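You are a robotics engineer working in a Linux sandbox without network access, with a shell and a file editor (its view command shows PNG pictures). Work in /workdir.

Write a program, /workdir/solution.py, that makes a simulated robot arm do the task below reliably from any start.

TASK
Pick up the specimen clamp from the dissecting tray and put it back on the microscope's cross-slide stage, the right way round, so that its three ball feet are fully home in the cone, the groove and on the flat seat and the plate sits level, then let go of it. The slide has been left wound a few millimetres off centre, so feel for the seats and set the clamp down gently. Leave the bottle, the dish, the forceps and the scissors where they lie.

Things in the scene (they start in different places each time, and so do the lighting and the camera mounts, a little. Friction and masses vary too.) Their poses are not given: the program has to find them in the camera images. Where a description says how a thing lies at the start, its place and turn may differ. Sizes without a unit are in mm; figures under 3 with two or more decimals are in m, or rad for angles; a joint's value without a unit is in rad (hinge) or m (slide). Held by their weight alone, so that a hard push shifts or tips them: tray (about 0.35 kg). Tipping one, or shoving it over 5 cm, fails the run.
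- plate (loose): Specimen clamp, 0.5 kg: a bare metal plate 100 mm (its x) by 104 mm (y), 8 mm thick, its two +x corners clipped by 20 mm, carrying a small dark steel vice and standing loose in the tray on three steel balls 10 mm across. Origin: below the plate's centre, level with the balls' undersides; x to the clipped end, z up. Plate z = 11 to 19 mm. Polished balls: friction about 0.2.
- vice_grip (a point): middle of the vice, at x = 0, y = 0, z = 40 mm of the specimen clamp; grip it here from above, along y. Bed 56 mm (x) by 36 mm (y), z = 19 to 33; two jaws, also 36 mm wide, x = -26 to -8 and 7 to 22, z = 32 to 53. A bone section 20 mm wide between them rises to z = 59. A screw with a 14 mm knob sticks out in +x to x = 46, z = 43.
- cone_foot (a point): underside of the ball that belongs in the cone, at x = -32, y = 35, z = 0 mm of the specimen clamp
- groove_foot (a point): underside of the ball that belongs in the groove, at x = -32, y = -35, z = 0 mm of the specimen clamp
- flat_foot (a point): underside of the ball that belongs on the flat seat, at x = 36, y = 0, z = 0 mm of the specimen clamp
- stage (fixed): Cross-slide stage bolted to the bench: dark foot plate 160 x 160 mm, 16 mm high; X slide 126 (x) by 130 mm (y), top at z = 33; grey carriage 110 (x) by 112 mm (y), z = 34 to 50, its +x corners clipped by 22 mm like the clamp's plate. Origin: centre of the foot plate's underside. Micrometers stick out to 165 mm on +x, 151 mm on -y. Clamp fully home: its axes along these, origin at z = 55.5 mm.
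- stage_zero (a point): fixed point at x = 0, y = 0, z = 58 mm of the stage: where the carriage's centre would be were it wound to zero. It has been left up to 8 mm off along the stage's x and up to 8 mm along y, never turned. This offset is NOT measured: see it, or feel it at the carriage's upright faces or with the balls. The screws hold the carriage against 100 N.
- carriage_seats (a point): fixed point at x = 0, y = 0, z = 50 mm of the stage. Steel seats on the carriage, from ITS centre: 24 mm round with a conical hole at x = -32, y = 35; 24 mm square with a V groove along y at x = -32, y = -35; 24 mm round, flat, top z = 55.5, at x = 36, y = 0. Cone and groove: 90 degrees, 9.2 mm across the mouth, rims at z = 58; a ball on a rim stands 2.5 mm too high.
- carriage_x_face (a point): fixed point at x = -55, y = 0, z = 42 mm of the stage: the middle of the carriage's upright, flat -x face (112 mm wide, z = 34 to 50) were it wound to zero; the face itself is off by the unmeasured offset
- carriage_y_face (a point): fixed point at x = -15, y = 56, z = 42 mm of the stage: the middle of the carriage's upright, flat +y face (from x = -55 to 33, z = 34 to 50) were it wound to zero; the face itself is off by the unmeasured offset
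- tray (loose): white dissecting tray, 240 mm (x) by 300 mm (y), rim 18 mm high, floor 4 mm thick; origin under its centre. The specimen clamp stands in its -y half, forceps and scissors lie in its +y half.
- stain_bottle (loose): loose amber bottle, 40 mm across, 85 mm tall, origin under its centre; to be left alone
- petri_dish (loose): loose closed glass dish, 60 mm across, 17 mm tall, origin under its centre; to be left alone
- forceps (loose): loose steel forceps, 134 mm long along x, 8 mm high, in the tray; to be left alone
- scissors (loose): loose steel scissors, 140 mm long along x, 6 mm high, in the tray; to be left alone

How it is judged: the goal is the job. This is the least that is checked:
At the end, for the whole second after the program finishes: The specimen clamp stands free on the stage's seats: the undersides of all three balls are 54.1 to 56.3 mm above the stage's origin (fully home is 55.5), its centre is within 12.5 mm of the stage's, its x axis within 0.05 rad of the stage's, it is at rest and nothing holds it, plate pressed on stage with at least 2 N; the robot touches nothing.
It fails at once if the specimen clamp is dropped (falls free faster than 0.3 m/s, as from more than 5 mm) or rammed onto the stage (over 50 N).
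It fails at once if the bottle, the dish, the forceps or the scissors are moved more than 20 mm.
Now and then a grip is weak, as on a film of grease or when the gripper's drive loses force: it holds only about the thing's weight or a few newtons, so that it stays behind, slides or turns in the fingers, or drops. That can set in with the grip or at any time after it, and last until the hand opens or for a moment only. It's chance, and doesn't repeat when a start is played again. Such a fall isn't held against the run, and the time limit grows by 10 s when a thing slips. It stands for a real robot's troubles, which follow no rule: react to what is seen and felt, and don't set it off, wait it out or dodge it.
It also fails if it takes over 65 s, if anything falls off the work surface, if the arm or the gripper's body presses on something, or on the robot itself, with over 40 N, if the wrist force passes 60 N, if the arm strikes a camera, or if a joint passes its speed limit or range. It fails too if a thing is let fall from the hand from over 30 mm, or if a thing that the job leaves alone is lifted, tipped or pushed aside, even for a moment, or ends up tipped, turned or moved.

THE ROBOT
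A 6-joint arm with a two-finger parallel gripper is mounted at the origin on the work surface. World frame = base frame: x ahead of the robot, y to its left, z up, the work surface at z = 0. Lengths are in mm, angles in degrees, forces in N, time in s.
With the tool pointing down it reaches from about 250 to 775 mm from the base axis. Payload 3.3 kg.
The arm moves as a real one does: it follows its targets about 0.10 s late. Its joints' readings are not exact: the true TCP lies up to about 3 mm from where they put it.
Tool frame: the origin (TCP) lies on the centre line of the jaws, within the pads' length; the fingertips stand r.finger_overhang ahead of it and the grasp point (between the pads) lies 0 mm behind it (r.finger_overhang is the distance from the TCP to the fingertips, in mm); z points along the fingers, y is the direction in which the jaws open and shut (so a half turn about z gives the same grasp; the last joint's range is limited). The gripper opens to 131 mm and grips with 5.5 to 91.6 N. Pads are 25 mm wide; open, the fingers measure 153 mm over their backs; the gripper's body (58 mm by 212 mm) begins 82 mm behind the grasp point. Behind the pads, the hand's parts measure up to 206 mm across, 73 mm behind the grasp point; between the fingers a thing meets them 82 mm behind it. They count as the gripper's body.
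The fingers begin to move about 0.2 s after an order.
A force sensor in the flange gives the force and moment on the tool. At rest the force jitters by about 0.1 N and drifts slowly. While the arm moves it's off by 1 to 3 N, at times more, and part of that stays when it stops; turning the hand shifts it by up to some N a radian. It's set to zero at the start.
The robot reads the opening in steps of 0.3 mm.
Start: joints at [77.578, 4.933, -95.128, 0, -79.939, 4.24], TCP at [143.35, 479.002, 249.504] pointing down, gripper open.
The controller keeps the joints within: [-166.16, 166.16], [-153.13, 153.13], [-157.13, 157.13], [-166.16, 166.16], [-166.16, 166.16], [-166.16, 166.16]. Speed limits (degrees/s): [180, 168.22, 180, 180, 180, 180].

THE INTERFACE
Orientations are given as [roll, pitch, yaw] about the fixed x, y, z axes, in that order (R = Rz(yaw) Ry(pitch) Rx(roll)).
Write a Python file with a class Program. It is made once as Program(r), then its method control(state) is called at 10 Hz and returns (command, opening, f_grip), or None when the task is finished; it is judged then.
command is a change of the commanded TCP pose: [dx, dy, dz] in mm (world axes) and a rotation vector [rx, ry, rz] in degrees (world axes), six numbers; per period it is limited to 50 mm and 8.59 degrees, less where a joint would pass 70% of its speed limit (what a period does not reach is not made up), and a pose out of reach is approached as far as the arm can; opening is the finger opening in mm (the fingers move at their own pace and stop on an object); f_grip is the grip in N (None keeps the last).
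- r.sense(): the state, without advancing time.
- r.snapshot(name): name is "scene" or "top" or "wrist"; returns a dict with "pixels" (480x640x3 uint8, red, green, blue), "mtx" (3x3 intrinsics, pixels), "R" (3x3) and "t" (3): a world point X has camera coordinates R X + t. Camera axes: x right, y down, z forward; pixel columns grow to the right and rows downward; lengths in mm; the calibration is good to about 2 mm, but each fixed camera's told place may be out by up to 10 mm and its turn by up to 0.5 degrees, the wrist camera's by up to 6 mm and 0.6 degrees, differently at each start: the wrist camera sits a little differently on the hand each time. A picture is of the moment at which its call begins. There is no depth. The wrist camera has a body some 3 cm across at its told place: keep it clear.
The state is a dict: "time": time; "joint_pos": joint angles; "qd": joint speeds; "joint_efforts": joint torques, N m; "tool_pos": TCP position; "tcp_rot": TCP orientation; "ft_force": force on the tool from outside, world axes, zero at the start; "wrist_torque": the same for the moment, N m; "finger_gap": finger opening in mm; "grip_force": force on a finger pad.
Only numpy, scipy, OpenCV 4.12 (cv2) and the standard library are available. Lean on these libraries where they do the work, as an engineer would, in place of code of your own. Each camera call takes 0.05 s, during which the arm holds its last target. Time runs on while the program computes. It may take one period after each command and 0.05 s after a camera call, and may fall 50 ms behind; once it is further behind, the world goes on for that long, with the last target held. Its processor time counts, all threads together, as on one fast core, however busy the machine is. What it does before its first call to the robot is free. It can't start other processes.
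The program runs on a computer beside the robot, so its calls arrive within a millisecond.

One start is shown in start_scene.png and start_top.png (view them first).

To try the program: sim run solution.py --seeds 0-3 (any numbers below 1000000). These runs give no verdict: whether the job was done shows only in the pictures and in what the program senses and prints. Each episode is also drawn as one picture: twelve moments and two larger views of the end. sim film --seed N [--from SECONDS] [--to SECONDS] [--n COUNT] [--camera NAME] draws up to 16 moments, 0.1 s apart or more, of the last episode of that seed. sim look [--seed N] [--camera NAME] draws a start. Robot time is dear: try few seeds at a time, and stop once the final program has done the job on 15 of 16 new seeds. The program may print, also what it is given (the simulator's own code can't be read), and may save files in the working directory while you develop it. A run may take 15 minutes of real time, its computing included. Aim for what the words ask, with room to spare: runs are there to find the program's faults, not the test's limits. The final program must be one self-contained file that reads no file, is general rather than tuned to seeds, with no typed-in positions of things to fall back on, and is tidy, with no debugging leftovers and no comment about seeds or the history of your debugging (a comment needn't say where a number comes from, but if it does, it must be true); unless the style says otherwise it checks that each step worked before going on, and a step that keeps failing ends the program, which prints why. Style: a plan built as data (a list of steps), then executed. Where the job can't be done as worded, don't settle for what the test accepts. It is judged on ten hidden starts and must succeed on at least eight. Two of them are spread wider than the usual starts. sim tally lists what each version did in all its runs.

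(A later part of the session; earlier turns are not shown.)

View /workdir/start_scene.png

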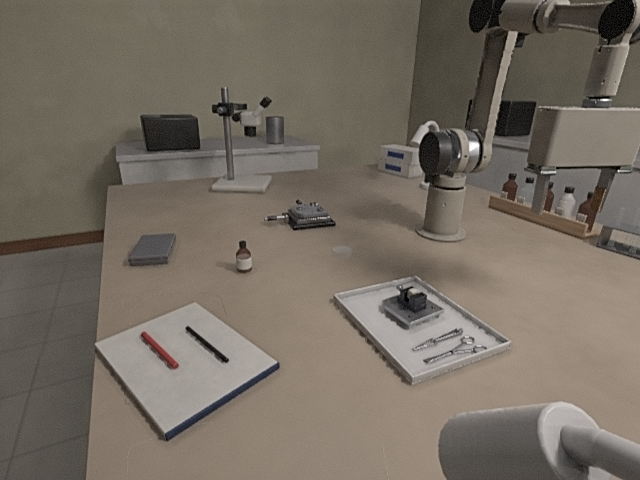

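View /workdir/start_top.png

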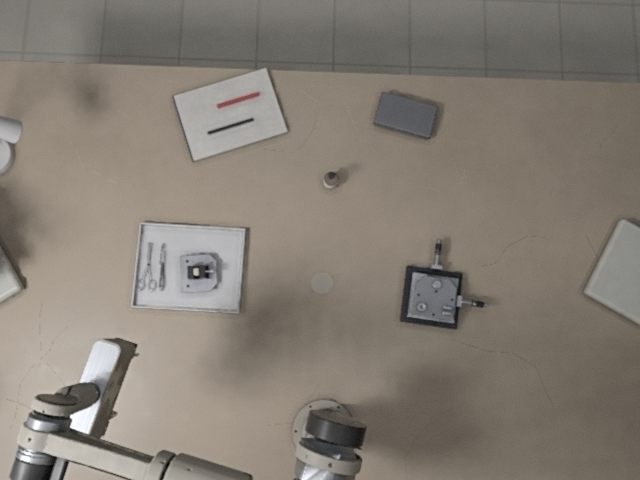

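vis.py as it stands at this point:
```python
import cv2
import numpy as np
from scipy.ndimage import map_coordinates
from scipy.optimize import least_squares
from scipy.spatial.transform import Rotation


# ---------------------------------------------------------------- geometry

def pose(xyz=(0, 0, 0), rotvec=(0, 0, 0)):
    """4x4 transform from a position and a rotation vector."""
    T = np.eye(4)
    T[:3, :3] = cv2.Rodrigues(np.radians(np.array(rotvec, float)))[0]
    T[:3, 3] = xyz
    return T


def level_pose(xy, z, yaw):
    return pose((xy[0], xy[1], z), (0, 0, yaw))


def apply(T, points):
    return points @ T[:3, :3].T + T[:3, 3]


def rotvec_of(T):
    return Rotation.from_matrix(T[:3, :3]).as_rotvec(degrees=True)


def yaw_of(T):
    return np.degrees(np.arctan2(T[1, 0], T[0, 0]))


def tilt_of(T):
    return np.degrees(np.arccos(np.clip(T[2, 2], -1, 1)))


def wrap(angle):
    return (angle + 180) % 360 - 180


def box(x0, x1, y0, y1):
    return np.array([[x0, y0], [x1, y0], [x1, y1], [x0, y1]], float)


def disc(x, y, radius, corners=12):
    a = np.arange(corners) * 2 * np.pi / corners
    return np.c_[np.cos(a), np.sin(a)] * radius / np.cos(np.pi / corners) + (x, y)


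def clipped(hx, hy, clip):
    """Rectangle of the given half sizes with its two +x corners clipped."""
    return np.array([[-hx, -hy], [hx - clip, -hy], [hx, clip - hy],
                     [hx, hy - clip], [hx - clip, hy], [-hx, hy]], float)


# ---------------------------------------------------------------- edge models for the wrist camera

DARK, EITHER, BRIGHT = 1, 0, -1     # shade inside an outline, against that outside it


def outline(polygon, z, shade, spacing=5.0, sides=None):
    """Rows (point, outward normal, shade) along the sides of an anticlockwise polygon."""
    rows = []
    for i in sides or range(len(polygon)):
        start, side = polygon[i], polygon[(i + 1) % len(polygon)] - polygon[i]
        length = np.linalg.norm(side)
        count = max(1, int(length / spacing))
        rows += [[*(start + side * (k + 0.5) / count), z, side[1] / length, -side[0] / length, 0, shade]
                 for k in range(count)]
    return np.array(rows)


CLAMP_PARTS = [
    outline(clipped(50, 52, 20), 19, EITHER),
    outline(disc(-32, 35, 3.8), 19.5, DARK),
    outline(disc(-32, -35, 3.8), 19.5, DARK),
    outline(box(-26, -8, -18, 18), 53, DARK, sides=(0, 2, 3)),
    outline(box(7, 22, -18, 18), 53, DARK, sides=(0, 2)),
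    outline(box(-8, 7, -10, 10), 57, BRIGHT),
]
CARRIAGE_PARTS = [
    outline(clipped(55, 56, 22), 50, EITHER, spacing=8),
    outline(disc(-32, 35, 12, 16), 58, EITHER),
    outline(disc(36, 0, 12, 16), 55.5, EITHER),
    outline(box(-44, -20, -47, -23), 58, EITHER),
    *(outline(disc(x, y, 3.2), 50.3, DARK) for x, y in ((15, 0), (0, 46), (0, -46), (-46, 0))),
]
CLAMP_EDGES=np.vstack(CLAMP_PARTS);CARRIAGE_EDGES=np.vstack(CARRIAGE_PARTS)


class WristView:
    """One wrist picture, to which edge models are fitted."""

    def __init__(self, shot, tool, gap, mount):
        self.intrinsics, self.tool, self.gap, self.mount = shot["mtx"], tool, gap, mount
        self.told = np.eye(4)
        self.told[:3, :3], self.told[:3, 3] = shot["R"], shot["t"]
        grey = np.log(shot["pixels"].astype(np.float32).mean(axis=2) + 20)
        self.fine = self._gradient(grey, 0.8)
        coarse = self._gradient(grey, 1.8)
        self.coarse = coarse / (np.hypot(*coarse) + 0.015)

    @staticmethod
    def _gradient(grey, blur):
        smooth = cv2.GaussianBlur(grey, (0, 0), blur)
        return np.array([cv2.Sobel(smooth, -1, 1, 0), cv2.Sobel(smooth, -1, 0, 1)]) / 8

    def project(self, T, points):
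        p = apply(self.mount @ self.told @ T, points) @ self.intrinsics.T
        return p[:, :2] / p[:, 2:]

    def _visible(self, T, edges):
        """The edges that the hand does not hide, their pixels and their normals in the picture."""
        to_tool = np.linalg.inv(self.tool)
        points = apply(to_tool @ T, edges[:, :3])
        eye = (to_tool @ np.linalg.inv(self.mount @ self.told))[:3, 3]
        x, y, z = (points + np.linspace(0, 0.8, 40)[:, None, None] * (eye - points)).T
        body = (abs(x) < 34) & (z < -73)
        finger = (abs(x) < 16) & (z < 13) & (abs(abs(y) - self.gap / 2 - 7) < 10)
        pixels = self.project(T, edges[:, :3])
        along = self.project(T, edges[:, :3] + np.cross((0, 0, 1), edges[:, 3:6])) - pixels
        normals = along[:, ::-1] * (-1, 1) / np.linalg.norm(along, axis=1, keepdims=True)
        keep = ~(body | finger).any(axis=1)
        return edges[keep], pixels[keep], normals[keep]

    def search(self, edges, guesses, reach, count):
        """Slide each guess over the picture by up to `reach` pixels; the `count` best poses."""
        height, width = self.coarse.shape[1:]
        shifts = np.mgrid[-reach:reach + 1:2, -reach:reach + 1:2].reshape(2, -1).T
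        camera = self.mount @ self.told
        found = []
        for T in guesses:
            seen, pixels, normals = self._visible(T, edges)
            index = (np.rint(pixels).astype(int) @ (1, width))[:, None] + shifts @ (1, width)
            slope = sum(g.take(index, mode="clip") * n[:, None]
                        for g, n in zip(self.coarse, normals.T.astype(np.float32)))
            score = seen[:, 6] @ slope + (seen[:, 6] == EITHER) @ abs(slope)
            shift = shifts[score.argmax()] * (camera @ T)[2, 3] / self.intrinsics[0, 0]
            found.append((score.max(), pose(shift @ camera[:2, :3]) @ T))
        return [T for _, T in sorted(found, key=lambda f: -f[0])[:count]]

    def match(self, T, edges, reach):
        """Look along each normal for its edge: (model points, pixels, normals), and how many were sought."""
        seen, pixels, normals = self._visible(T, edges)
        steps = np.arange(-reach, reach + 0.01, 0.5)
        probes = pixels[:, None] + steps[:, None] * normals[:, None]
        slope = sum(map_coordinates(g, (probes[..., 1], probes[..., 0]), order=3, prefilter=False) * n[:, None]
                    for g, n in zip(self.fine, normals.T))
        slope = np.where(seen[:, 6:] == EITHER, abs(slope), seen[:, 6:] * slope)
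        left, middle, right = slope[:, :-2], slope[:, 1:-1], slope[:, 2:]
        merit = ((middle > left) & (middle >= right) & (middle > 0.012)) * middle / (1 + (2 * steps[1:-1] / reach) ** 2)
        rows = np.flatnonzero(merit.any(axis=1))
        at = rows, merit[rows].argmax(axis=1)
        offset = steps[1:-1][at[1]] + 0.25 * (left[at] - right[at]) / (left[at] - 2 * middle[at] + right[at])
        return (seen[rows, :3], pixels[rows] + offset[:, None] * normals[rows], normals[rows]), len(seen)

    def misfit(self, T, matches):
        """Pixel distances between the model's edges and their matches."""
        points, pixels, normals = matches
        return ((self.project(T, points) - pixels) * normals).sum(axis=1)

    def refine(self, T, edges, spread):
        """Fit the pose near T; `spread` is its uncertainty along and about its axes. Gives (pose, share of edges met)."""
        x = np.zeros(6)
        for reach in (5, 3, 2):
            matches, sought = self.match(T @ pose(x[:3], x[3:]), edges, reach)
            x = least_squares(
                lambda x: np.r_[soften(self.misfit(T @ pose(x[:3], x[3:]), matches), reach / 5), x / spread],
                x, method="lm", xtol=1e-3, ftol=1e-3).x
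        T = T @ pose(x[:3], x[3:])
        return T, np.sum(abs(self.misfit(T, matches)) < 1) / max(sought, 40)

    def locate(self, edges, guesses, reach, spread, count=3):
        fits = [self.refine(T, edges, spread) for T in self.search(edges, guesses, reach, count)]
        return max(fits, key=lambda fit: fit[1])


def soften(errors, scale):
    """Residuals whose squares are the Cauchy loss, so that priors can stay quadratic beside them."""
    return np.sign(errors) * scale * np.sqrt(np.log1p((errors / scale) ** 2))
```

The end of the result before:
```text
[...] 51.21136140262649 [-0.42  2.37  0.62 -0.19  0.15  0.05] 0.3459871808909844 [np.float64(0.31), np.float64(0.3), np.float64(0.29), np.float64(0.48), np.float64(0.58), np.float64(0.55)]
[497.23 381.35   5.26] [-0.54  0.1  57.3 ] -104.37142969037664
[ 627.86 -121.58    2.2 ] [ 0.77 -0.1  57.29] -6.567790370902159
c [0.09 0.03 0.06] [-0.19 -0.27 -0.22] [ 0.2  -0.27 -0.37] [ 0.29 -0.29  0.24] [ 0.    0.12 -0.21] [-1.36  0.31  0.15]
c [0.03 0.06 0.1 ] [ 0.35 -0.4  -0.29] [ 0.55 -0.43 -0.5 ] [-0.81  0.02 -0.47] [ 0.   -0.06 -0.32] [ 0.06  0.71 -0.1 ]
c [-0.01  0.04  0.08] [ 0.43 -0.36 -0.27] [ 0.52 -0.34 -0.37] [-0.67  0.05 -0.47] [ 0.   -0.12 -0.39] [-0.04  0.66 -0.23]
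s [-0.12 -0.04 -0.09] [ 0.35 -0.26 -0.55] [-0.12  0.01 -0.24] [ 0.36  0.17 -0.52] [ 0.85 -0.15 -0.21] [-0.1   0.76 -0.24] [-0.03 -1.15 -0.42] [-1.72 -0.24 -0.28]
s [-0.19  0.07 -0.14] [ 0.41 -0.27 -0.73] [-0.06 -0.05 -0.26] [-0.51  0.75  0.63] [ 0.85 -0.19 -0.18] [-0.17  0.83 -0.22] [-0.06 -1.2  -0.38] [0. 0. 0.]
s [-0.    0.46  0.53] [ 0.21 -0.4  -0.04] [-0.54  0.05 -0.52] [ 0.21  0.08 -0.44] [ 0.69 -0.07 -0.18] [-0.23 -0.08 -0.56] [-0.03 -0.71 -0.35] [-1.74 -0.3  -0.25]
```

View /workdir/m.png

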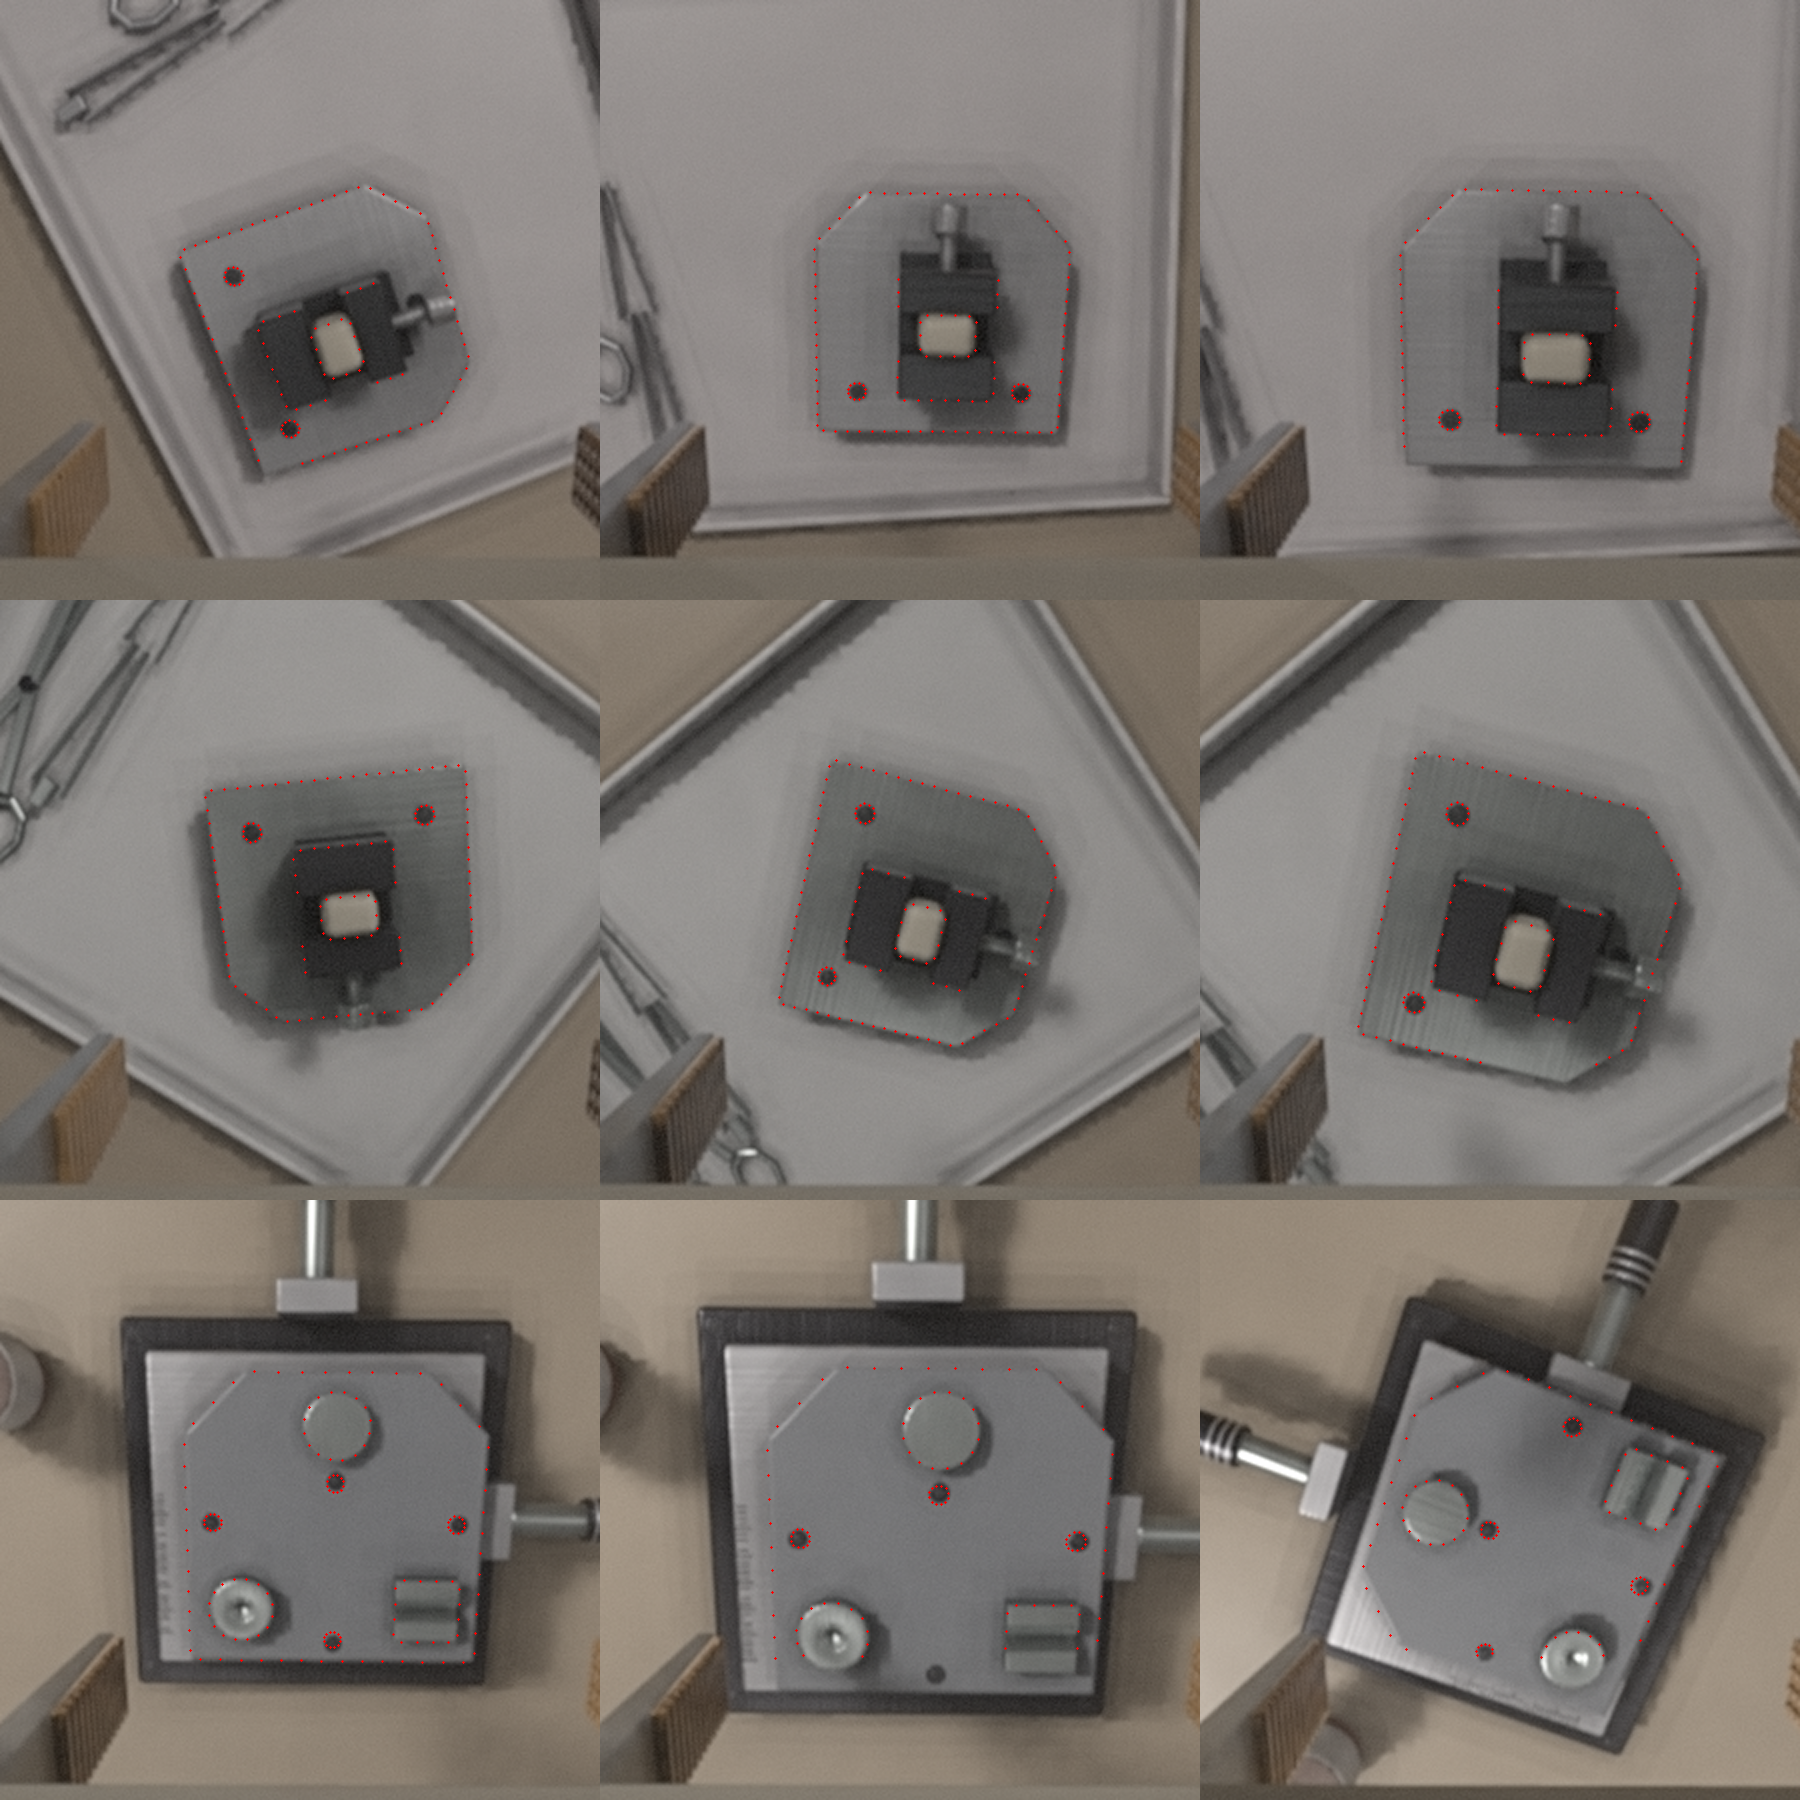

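```bash
cd /workdir; python3 - <<'E'
v=open('vis.py').read()
v=v[v.index('# -----'):]
v=v.replace('CLAMP_PARTS = [','CLAMP_EDGES = np.vstack([').replace(']\nCARRIAGE_PARTS = [','])\nCARRIAGE_EDGES = np.vstack([').replace(']\nCLAMP_EDGES=np.vstack(CLAMP_PARTS);CARRIAGE_EDGES=np.vstack(CARRIAGE_PARTS)','])')
v=v.replace('3.8), 19.5','3.5), 19.5').replace('3.2), 50.3, DARK) for x, y in ((15, 0), (0, 46), (0, -46), (-46, 0))','3), 50.5, DARK) for x, y in ((16, 0), (0, 47), (0, -47), (-48, 0))')
v=v.replace('(z < -73)','(z > 78)').replace('(z < 13)','(z > -13)').replace('to_tool','to_hand').replace('tool','hand')
head='''"""Move the specimen clamp from the tray onto the seats of the cross-slide stage.

The top camera finds things roughly; edge models fitted to wrist pictures find them exactly; the
balls are then felt into their seats under force control. PLAN, at the end, lists the steps.

Units: mm, degrees, N, s. Poses are 4x4 matrices. The "hand" frame is the tool frame turned half
round its x axis, so that its z axis points up, like the clamp's.
"""
from collections import Counter, namedtuple

import cv2
import numpy as np
from scipy.ndimage import map_coordinates, uniform_filter1d
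from scipy.optimize import least_squares
from scipy.spatial.transform import Rotation

PERIOD = 0.1
WRIST_RANGE = 160           # how far the last joint may be turned either way
TURN_SPEED = 75
TRAVEL_SPEED = 380
CARRY_SPEED = 200
TRAVEL_Z = 125              # the empty hand clears the bottle at this height

VICE_WIDTH = 36
GRIP_Z = 36                 # TCP above the clamp's origin: the pads span the bed and both jaws
GRIP_FORCE = 70
GRIP_OPENING = 72
FULL_OPENING = 131
BONE_Z = 59
CLAMP_RADIUS = 72
BOTTLE_RADIUS = 20
DISH_RADIUS = 30
HOME_Z = 55.5               # the seated clamp's origin above the stage's
FEET = np.array([[-32, 35, 0], [-32, -35, 0], [36, 0, 0]], float)    # cone, groove, flat

OVER_TRAY_Z, OVER_STAGE_Z, OVER_BOTTLE_Z = 42, 76, 105      # carrying heights of the balls


class StepFailed(Exception):
    """A step's check did not pass; `resume` names the step to go on from, if not the plan's."""

    def __init__(self, reason, resume=None):
        super().__init__(reason)
        self.resume = resume


'''
tail='''

def fit_mount(views, edges, fits):
    """From several views of one fixed, level thing: its pose and the correction to the camera's mount."""
    matches = [view.match(T, edges, 2)[0] for view, T in zip(views, fits)]
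    start = level_pose(fits[-1][:2, 3], 0, yaw_of(fits[-1]))
    spread = np.array([50, 50, 2, 0.2, 0.2, 10, 4, 4, 4, 0.4, 0.4, 0.4])

    def unpack(x):
        return start @ pose(x[:3], x[3:6]), pose(x[6:9], x[9:])

    def residuals(x):
        T, mount = unpack(x)
        for view in views:
            view.mount = mount
        return np.concatenate([soften(view.misfit(T, m), 0.4) for view, m in zip(views, matches)] + [x / spread])

    return unpack(least_squares(residuals, np.zeros(12), method="lm").x)


# ---------------------------------------------------------------- rough places from the top camera

STAGE_SKETCH = [(box(-80, 80, -80, 80), 45), (box(-63, 63, -65, 65), 115),       # (polygon, grey level)
                (box(72, 86, -14, 14), 150), (box(-14, 14, -86, -72), 150),
                (box(125, 155, -7, 7), 45), (box(-7, 7, -141, -111), 45)]
DISH_SKETCH = [(disc(0, 0, DISH_RADIUS, 24), 45)]


class BenchMap:
    """The top picture, laid out on the level plane at height z over the arm's reach."""

    CELL = 2.5
    CORNER = np.array([100.0, -700.0])
    SIZE = (320, 560)

    def __init__(self, shot, z):
        plane = np.array([[self.CELL, 0, self.CORNER[0]], [0, self.CELL, self.CORNER[1]], [0, 0, z]])
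        warp = shot["mtx"] @ (shot["R"] @ plane + np.outer(shot["t"], (0, 0, 1)))
        rgb = cv2.warpPerspective(shot["pixels"].astype(np.float32), warp, self.SIZE,
                                  flags=cv2.WARP_INVERSE_MAP | cv2.INTER_LINEAR, borderMode=cv2.BORDER_REPLICATE)
        red, green, blue = cv2.split(np.log(rgb + 5))
        self.grey, self.warmth, self.redness = np.log(rgb.mean(axis=2) + 10), red - blue, red - green

    def ring(self, image, inner, outer):
        """Mean of the image over a ring round each cell."""
        n = int(outer / self.CELL)
        distance = np.hypot(*np.mgrid[-n:n + 1, -n:n + 1]) * self.CELL
        kernel = ((distance >= inner) & (distance <= outer)).astype(np.float32)
        return cv2.filter2D(image, -1, kernel / kernel.sum())

    def likeness(self, image, sketch, half_size, yaw=0):
        """Correlation of the image round each cell with a sketch drawn on a mid-grey ground."""
        n, fine = int(half_size / self.CELL), 4
        canvas = np.full(((2 * n + 1) * fine,) * 2, 125, np.float32)
        for polygon, level in sketch:
            corners = (polygon @ pose(rotvec=(0, 0, yaw))[:2, :2].T / self.CELL + n + 0.5) * fine - 0.5
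            cv2.fillPoly(canvas, [np.rint(corners).astype(np.int32)], level)
        template = cv2.resize(canvas, (2 * n + 1,) * 2, interpolation=cv2.INTER_AREA)
        template = np.log(cv2.GaussianBlur(template, (0, 0), 0.7) + 10)
        return np.pad(cv2.matchTemplate(image, template, cv2.TM_CCOEFF_NORMED), n)

    def peak(self, score):
        _, value, _, cell = cv2.minMaxLoc(score)
        return value, self.CORNER + self.CELL * np.array(cell)


def find_stage(shot):
    """The stage by its dark foot plate and its micrometers."""
    bench = BenchMap(shot, 30)
    score, xy, yaw = max(((*bench.peak(bench.likeness(bench.grey, STAGE_SKETCH, 160, yaw)), yaw)
                          for yaw in range(-180, 180, 6)), key=lambda found: found[0])
    if score < 0.5:
        raise StepFailed("the top camera does not show the stage")
    return level_pose(xy, 0, yaw)


def find_bone(shot, z):
    """The bone, taken to be at height z: a bright, warm spot amid dark, cool metal."""
    bench = BenchMap(shot, z)
    brighter = bench.ring(bench.grey, 0, 6) - bench.ring(bench.grey, 13, 20)
    warmer = bench.ring(bench.warmth, 0, 7) - bench.ring(bench.warmth, 16, 40)
    score, xy = bench.peak(np.minimum(brighter, 8 * warmer))
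    if score < 0.35:
        raise StepFailed("the top camera does not show the clamp")
    return xy


def find_bottle(shot):
    """The bottle: a dark spot, redder than the bench."""
    bench = BenchMap(shot, 60)
    darker = bench.ring(bench.grey, 26, 36) - bench.ring(bench.grey, 0, 18)
    tint = bench.redness - 0.3 * bench.warmth
    redder = bench.ring(tint, 0, 18) - np.median(tint)
    return bench.peak(np.minimum(darker, 15 * (redder + 0.01)))


def find_dish(shot):
    """The dish: a disc a little cooler in colour than the bench."""
    bench = BenchMap(shot, 10)
    return bench.peak(bench.likeness(cv2.GaussianBlur(bench.warmth, (0, 0), 1), DISH_SKETCH, 38))


# ---------------------------------------------------------------- the arm

def wrist_angle(hand):
    """The last joint's angle for an upright hand."""
    return wrap(np.degrees(np.arctan2(hand[1, 3], hand[0, 3])) - yaw_of(hand))


def wrist_allows(hand):
    return abs(wrist_angle(hand)) < WRIST_RANGE - 0.6 * tilt_of(hand)


def coordinates(hand):
    """Position, tilt vector and yaw; the yaw is unwrapped so that blends keep the last joint in range."""
    yaw = np.degrees(np.arctan2(hand[1, 3], hand[0, 3])) - wrist_angle(hand)
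    return np.r_[hand[:3, 3], rotvec_of(hand @ pose(rotvec=(0, 0, -yaw))), yaw]


def from_coordinates(c):
    return pose(c[:3], c[3:6]) @ pose(rotvec=(0, 0, c[6]))


def at_height(hand, z):
    return pose((0, 0, z - hand[2, 3])) @ hand


class Arm:
    """Motions are generators that yield one command per period."""

    def __init__(self, state):
        self.update(state)
        self.target = self.hand
        self.opening = FULL_OPENING

    def update(self, state):
        turn = Rotation.from_euler("xyz", state["tcp_rot"], degrees=True).as_rotvec(degrees=True)
        self.hand = pose(state["tool_pos"], turn) @ pose(rotvec=(180, 0, 0))
        self.wrench = np.r_[state["ft_force"], 1000 * np.asarray(state["wrist_torque"])]
        self.gap = state["finger_gap"]

    def command(self, target):
        change = np.r_[target[:3, 3] - self.target[:3, 3], rotvec_of(target @ np.linalg.inv(self.target))]
        self.target = target
        return change, self.opening, GRIP_FORCE

    def wait(self, seconds):
        """Stand still; gives the mean wrench meanwhile."""
        readings = []
        for _ in range(round(seconds / PERIOD)):
            yield self.command(self.target)
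            readings.append(self.wrench)
        return np.mean(readings, axis=0)

    def move(self, *hands, speed=TRAVEL_SPEED, watch=None):
        """Pass smoothly through the poses, calling `watch` every period."""
        path = np.array([coordinates(hand) for hand in (self.target, *hands)])
        legs = np.diff(path, axis=0)
        durations = np.maximum(np.linalg.norm(legs[:, :3], axis=1) / speed,
                               np.linalg.norm(legs[:, 3:], axis=1) / TURN_SPEED)
        times = np.r_[0, np.cumsum(durations + 1e-6)]
        ticks = np.arange(-1, np.ceil(times[-1] / PERIOD) + 3) * PERIOD
        samples = np.array([np.interp(ticks, times, column) for column in path.T])
        for c in uniform_filter1d(samples, 5, mode="nearest").T:
            yield self.command(from_coordinates(c))
            if watch:
                watch()

    def settle(self):
        """Wait until the arm is still, and check that it is where it was sent."""
        for _ in range(10):
            before = self.hand
            yield self.command(self.target)
            if separation(before, self.hand) < 0.2:
                break
        if separation(self.target, self.hand) > 6:
            self.target = self.hand
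            raise StepFailed("the arm did not reach its target")

    def set_fingers(self, opening):
        """Open or shut the fingers and wait until they stop."""
        self.opening = opening
        yield from self.wait(0.3)
        for _ in range(25):
            before = self.gap
            yield self.command(self.target)
            if abs(self.gap - before) < 0.2:
                break


def separation(a, b):
    """How far apart two poses are, at the farthest of the clamp's three feet."""
    return np.linalg.norm(apply(a, FEET) - apply(b, FEET), axis=1).max()


def plan_route(start, end, bottle, dish):
    """Points of a short arc from start to end along which the clamp hangs over neither bottle nor dish."""
    share = np.linspace(0, 1, 21)[:, None]
    across = (end - start)[::-1] * (-1, 1)

    def cost(points):
        intrusion = sum(weight * max(0, CLAMP_RADIUS + radius + 25 - np.linalg.norm(points - xy, axis=1).min()) ** 2
                        for xy, radius, weight in ((bottle, BOTTLE_RADIUS, 0.3), (dish, DISH_RADIUS, 0.1)))
        out_of_reach = max(0, abs(np.linalg.norm(points, axis=1) - 510).max() - 220)
        return np.linalg.norm(np.diff(points, axis=0), axis=1).sum() + intrusion + 100 * out_of_reach

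    return min((start + share * (end - start) + bulge * np.sin(np.pi * share) * across
                for bulge in np.linspace(-0.4, 0.4, 41)), key=cost)


# ---------------------------------------------------------------- the job

RESTING = np.array([10, 10, 10, 3, 3, 5])
HELD = np.array([5, 1, 5, 0.3, 3, 0.5])


class Job:
    """What is known of the scene, and the steps that the plan is made of."""

    def __init__(self, robot):
        self.robot = robot
        self.arm = Arm(robot.sense())
        self.mount = np.eye(4)      # correction to the wrist camera's told pose
        self.bottle = self.dish = self.bone = None      # rough (x, y)
        self.carriage = None        # pose of the carriage, at the level of the stage's origin
        self.home = None            # pose of the seated clamp
        self.clamp = None           # pose of the clamp where it last stood
        self.held = None            # pose of the clamp in the hand

    def wrist_view(self):
        self.arm.update(self.robot.sense())
        return WristView(self.robot.snapshot("wrist"), self.arm.hand, self.arm.gap, self.mount)

    def look_from(self, *hands):
        yield from self.arm.move(*hands)
        yield from self.arm.settle()
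        return self.wrist_view()

    def hand_for(self, clamp):
        return clamp @ np.linalg.inv(self.held)

    def survey(self):
        yield from self.arm.wait(PERIOD)
        shot = self.robot.snapshot("top")
        self.carriage, self.bone = find_stage(shot), find_bone(shot, BONE_Z)
        self.bottle, self.dish = find_bottle(shot)[1], find_dish(shot)[1]

    def measure_carriage(self):
        views, fits = [], []
        for turn, back, z in ((90, 60, 190), (0, 110, TRAVEL_Z), (0, 30, TRAVEL_Z - 15)):
            view = yield from self.look_from(self.carriage @ pose(rotvec=(0, 0, turn)) @ pose((-back, 0, z)))
            guesses = [self.carriage @ pose(rotvec=(0, 0, yaw)) for yaw in range(-9, 10, 3)]
            fit, quality = view.locate(CARRIAGE_EDGES, guesses, 50, RESTING)
            if quality < 0.45:
                raise StepFailed("the wrist camera does not show the carriage")
            views.append(view)
            fits.append(fit)
        self.carriage, self.mount = fit_mount(views, CARRIAGE_EDGES, fits)
        self.home = self.carriage @ pose((0, 0, HOME_Z))

    def measure_clamp(self):
        view = yield from self.look_from(level_pose(self.bone, TRAVEL_Z, yaw_of(self.home)) @ pose((-60, 0, 0)))
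        guesses = [level_pose(self.bone, 4, yaw) for yaw in range(0, 360, 4)]
        self.clamp, quality = view.locate(CLAMP_EDGES, guesses, 40, RESTING)
        if quality < 0.55:
            raise StepFailed("the wrist camera does not show the clamp")

    def grip(self):
        grasp = self.clamp @ pose((0, 0, GRIP_Z))
        view = yield from self.look_from(level_pose(grasp[:2, 3], TRAVEL_Z - 15, yaw_of(grasp)) @ pose((-25, 0, 0)))
        self.clamp, quality = view.locate(CLAMP_EDGES, [self.clamp], 10, RESTING)
        self.clamp = level_pose(self.clamp[:2, 3], self.clamp[2, 3], yaw_of(self.clamp))
        grasp = self.clamp @ pose((0, 0, GRIP_Z))
        self.arm.opening = GRIP_OPENING
        yield from self.arm.move(grasp @ pose((0, 0, 50)), grasp, speed=80)
        yield from self.arm.settle()
        yield from self.arm.set_fingers(0)
        self.held = pose((0, 0, -GRIP_Z))
        self.wrist_view().locate(CLAMP_EDGES, [self.held], 10, HELD)

    def carry(self):
        arm = self.arm
        yield from arm.move(at_height(arm.target, OVER_TRAY_Z + GRIP_Z), speed=80)
        yield from arm.settle()
        self.wrist_view().locate(CLAMP_EDGES, [self.held], 10, HELD)
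        path = np.linspace(coordinates(arm.target), coordinates(self.hand_for(self.home)), 21)
        path[:, :2] = plan_route(path[0, :2], path[-1, :2], self.bottle, self.dish)
        path[:, 2] = GRIP_Z + np.interp(np.linalg.norm(path[:, :2] - path[-1, :2], axis=1), (200, 300), (OVER_STAGE_Z, OVER_TRAY_Z))
        yield from arm.move(*map(from_coordinates, path), speed=CARRY_SPEED)
        yield from arm.settle()
        self.held, q = self.wrist_view().locate(CLAMP_EDGES, [self.held], 10, HELD)

    def seat(self):
        arm = self.arm
        for off in ((2.5, 0), (0, 2.5), (0, 0)):
            yield from arm.move(self.hand_for(self.home @ pose((*off, 5))), speed=30)
            yield from arm.settle()
            zero = yield from arm.wait(0.4)
            for _ in range(40):
                yield arm.command(pose((0, 0, -0.25)) @ arm.target)
                if arm.wrench[2] - zero[2] > 12:
                    break
            yield from arm.wait(0.8)
        self.wrist_view().locate(CLAMP_EDGES, [arm.hand @ self.held], 10, HELD)
        yield from arm.set_fingers(GRIP_OPENING)
        arm.opening = FULL_OPENING
        view = yield from self.look_from(self.home @ pose((0, 0, 85)), self.home @ pose((-30, 0, 85)))
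        view.locate(CLAMP_EDGES, [self.home], 10, RESTING)


Step = namedtuple("Step", "name action")
PLAN = [Step(n, getattr(Job, n)) for n in "survey measure_carriage measure_clamp grip carry seat".split()]


class Program:
    def __init__(self, r):
        self.job = Job(r)
        self.commands = self.execute(PLAN)

    def execute(self, plan):
        for step in plan:
            yield from step.action(self.job)

    def control(self, state):
        self.job.arm.update(state)
        return next(self.commands, None)
'''
tail=tail.replace("[self.held], 10, HELD)","[self.arm.hand @ self.held], 10, HELD)").replace("        self.held, q = self.wrist_view().locate(CLAMP_EDGES, [self.arm.hand @ self.held], 10, HELD)\n","        T, q = self.wrist_view().locate(CLAMP_EDGES, [self.arm.hand @ self.held], 10, HELD)\n        self.held = np.linalg.inv(arm.hand) @ T\n")
open('solution.py','w').write(head+v+tail)
E
cat > harness.txt <<'E'

# ---- development harness
import pickle
np.set_printoptions(precision=2,suppress=True,linewidth=200)
LOG=dict(t=[],sh=[],loc=[])
G={}
def f6(T): return np.r_[T[:3,3],rotvec_of(T)]
_loc=WristView.locate
def loc(self,edges,*a,**k):
    T,q=_loc(self,edges,*a,**k); j=G['job']
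    LOG['loc'].append((len(LOG['sh'])-1,edges is CLAMP_EDGES,T,q,self.mount,G['step']))
    print('    loc q%.2f'%q,'w',T[:3,3],'tilt %.1f'%tilt_of(T),'hand',f6(np.linalg.inv(self.hand)@T),*(('home',f6(np.linalg.inv(j.home)@T)) if j.home is not None and separation(j.home,T)<15 else ()))
    return T,q
WristView.locate=loc
def wrapstep(s):
    def act(job):
        G['step']=s.name; print('%.1f'%job.robot.sense()['time'],s.name)
        return (yield from s.action(job))
    return s._replace(action=act)
PLAN=[wrapstep(s) for s in PLAN]
class RW:
    def __init__(s,r): s.r=r; s.sense=r.sense; s.finger_overhang=r.finger_overhang
    def snapshot(s,n):
        st=s.r.sense(); c=s.r.snapshot(n); LOG['sh'].append((n,st,c)); return c
_P=Program
class Program(_P):
    def __init__(s,r): _P.__init__(s,RW(r)); G['job']=s.job; G['step']=''
    def control(s,st):
        LOG['t'].append((G['step'],st,s.job.arm.target))
        o=None
        try: o=_P.control(s,st)
        finally:
            if o is None:
                j=s.job; LOG.update(home=j.home,mount=j.mount,held=j.held); n='d/r_%d.pkl'%(abs(LOG['sh'][0][2]['t'][0])*1000)
                print('end',n,'mount',f6(j.mount),'max j6 %.0f'%max(abs(x[1]['joint_pos'][5]) for x in LOG['t'])); pickle.dump(LOG,open(n,'wb'))
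        return o
E
cat solution.py harness.txt > dev.py; sim run dev.py --seeds 2-3
```

```text
seed 2: ran (30.71 s, 0.26 s of it while the program computed)
  peaks (forces smoothed over 0.04 s; joint_speed as a share of its limit): {'wrist_N': 22.83, 'joint_speed': 0.45}
  printed:
    0.0 survey
    0.3 measure_carriage
        loc q0.92 w [ 529.93 -149.73   -2.21] tilt 0.4 hand [  55.44    6.2  -193.37    0.26    0.49  -89.07]
        loc q0.94 w [ 521.78 -147.16   -1.63] tilt 1.7 hand [  94.88   -4.87 -127.11   -0.32    1.65    0.96]
        loc q0.84 w [ 522.81 -144.86   -2.51] tilt 1.6 hand [  14.86   -2.53 -112.94    1.16    1.1     0.79]
    6.8 measure_clamp
        loc q0.81 w [552.75 183.91   3.07] tilt 1.8 hand [  49.15   -6.56 -122.73   -1.31    1.35   29.31]
    8.5 grip
        loc q0.85 w [552.68 184.26   3.07] tilt 1.4 hand [  24.14   -0.33 -107.17   -0.5     1.28   -0.1 ]
        loc q0.91 w [552.16 184.85   2.16] tilt 1.8 hand [ -0.72   0.64 -37.46  -0.01   1.88   0.05]
    12.3 carry
        loc q0.74 w [551.4  184.91  40.94] tilt 2.3 hand [ -1.12   0.53 -37.33   0.     2.3    0.15]
        loc q0.67 w [ 528.58 -143.47   78.48] tilt 2.6 hand [  0.16   1.24 -34.44  -0.03   2.64   0.05]
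    15.8 seat
        loc q0.72 w [ 528.17 -143.07   57.79] tilt 0.2 hand [ -1.29   1.16 -34.42  -0.01   2.66   0.35] home [-0.38  1.67  2.7  -0.15 -0.14  0.56]
        loc q0.79 w [ 527.63 -144.37   54.11] tilt 1.2 hand [ 28.85  -0.05 -87.37   0.47   1.19   0.09] home [-0.53  0.26 -0.97  0.49  1.03  0.1 ]
    end d/r_50310.pkl mount [ 2.82  2.56  2.31 -0.16  0.01  0.67] max j6 90
seed 3: ran (33.69 s, 0.24 s of it while the program computed)
  peaks (forces smoothed over 0.04 s; joint_speed as a share of its limit): {'wrist_N': 13.63, 'joint_speed': 0.43}
  printed:
    0.0 survey
    0.3 measure_carriage
        loc q0.84 w [ 564.05 -154.84    0.85] tilt 2.3 hand [  72.65    2.15 -189.66    1.98    1.71  -91.15]
        loc q0.79 w [ 569.23 -156.61    0.33] tilt 3.6 hand [ 112.65   10.4  -125.19   -0.55   -3.49   -1.18]
        loc q0.77 w [ 565.24 -155.74    2.25] tilt 0.8 hand [  29.17   11.2  -107.48    0.33    0.71   -1.13]
    7.2 measure_clamp
        loc q0.80 w [649.62 123.36   3.54] tilt 0.7 hand [  65.62   10.01 -122.28    0.63    0.31  -64.77]
    8.8 grip
        loc q0.88 w [649.64 123.84   3.03] tilt 1.3 hand [  24.11    0.49 -107.21    0.74    1.15   -0.15]
        loc q0.65 w [650.82 122.87   3.33] tilt 1.1 hand [  1.3    0.05 -36.24   0.08  -1.     0.33]
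    12.9 carry
        loc q0.95 w [649.9  123.26  43.82] tilt 0.5 hand [  0.61  -0.07 -34.46   0.07   0.58  -0.01]
        loc q0.85 w [ 565.45 -154.91   78.01] tilt 1.0 hand [  0.37   0.17 -34.45  -0.02  -1.02   0.1 ]
    16.8 seat
        loc q0.82 w [ 565.86 -154.7    56.85] tilt 0.5 hand [  0.64   0.77 -34.45   0.07  -1.42   0.28] home [ 0.76  0.67  1.04  0.07 -0.49  0.18]
        loc q0.87 w [ 564.37 -155.77   53.88] tilt 1.2 hand [ 29.17  -0.36 -88.09   0.25   1.28   0.07] home [-0.83 -0.26 -1.94  0.23  1.18  0.06]
    end d/r_65755.pkl mount [ 1.03 -0.21 -1.35  0.01 -0.1   0.29] max j6 114
seed 2 drawn, picture: /workdir/pics/film_6_2.png
seed 3 drawn, picture: /workdir/pics/film_6_3.png
2 run
```

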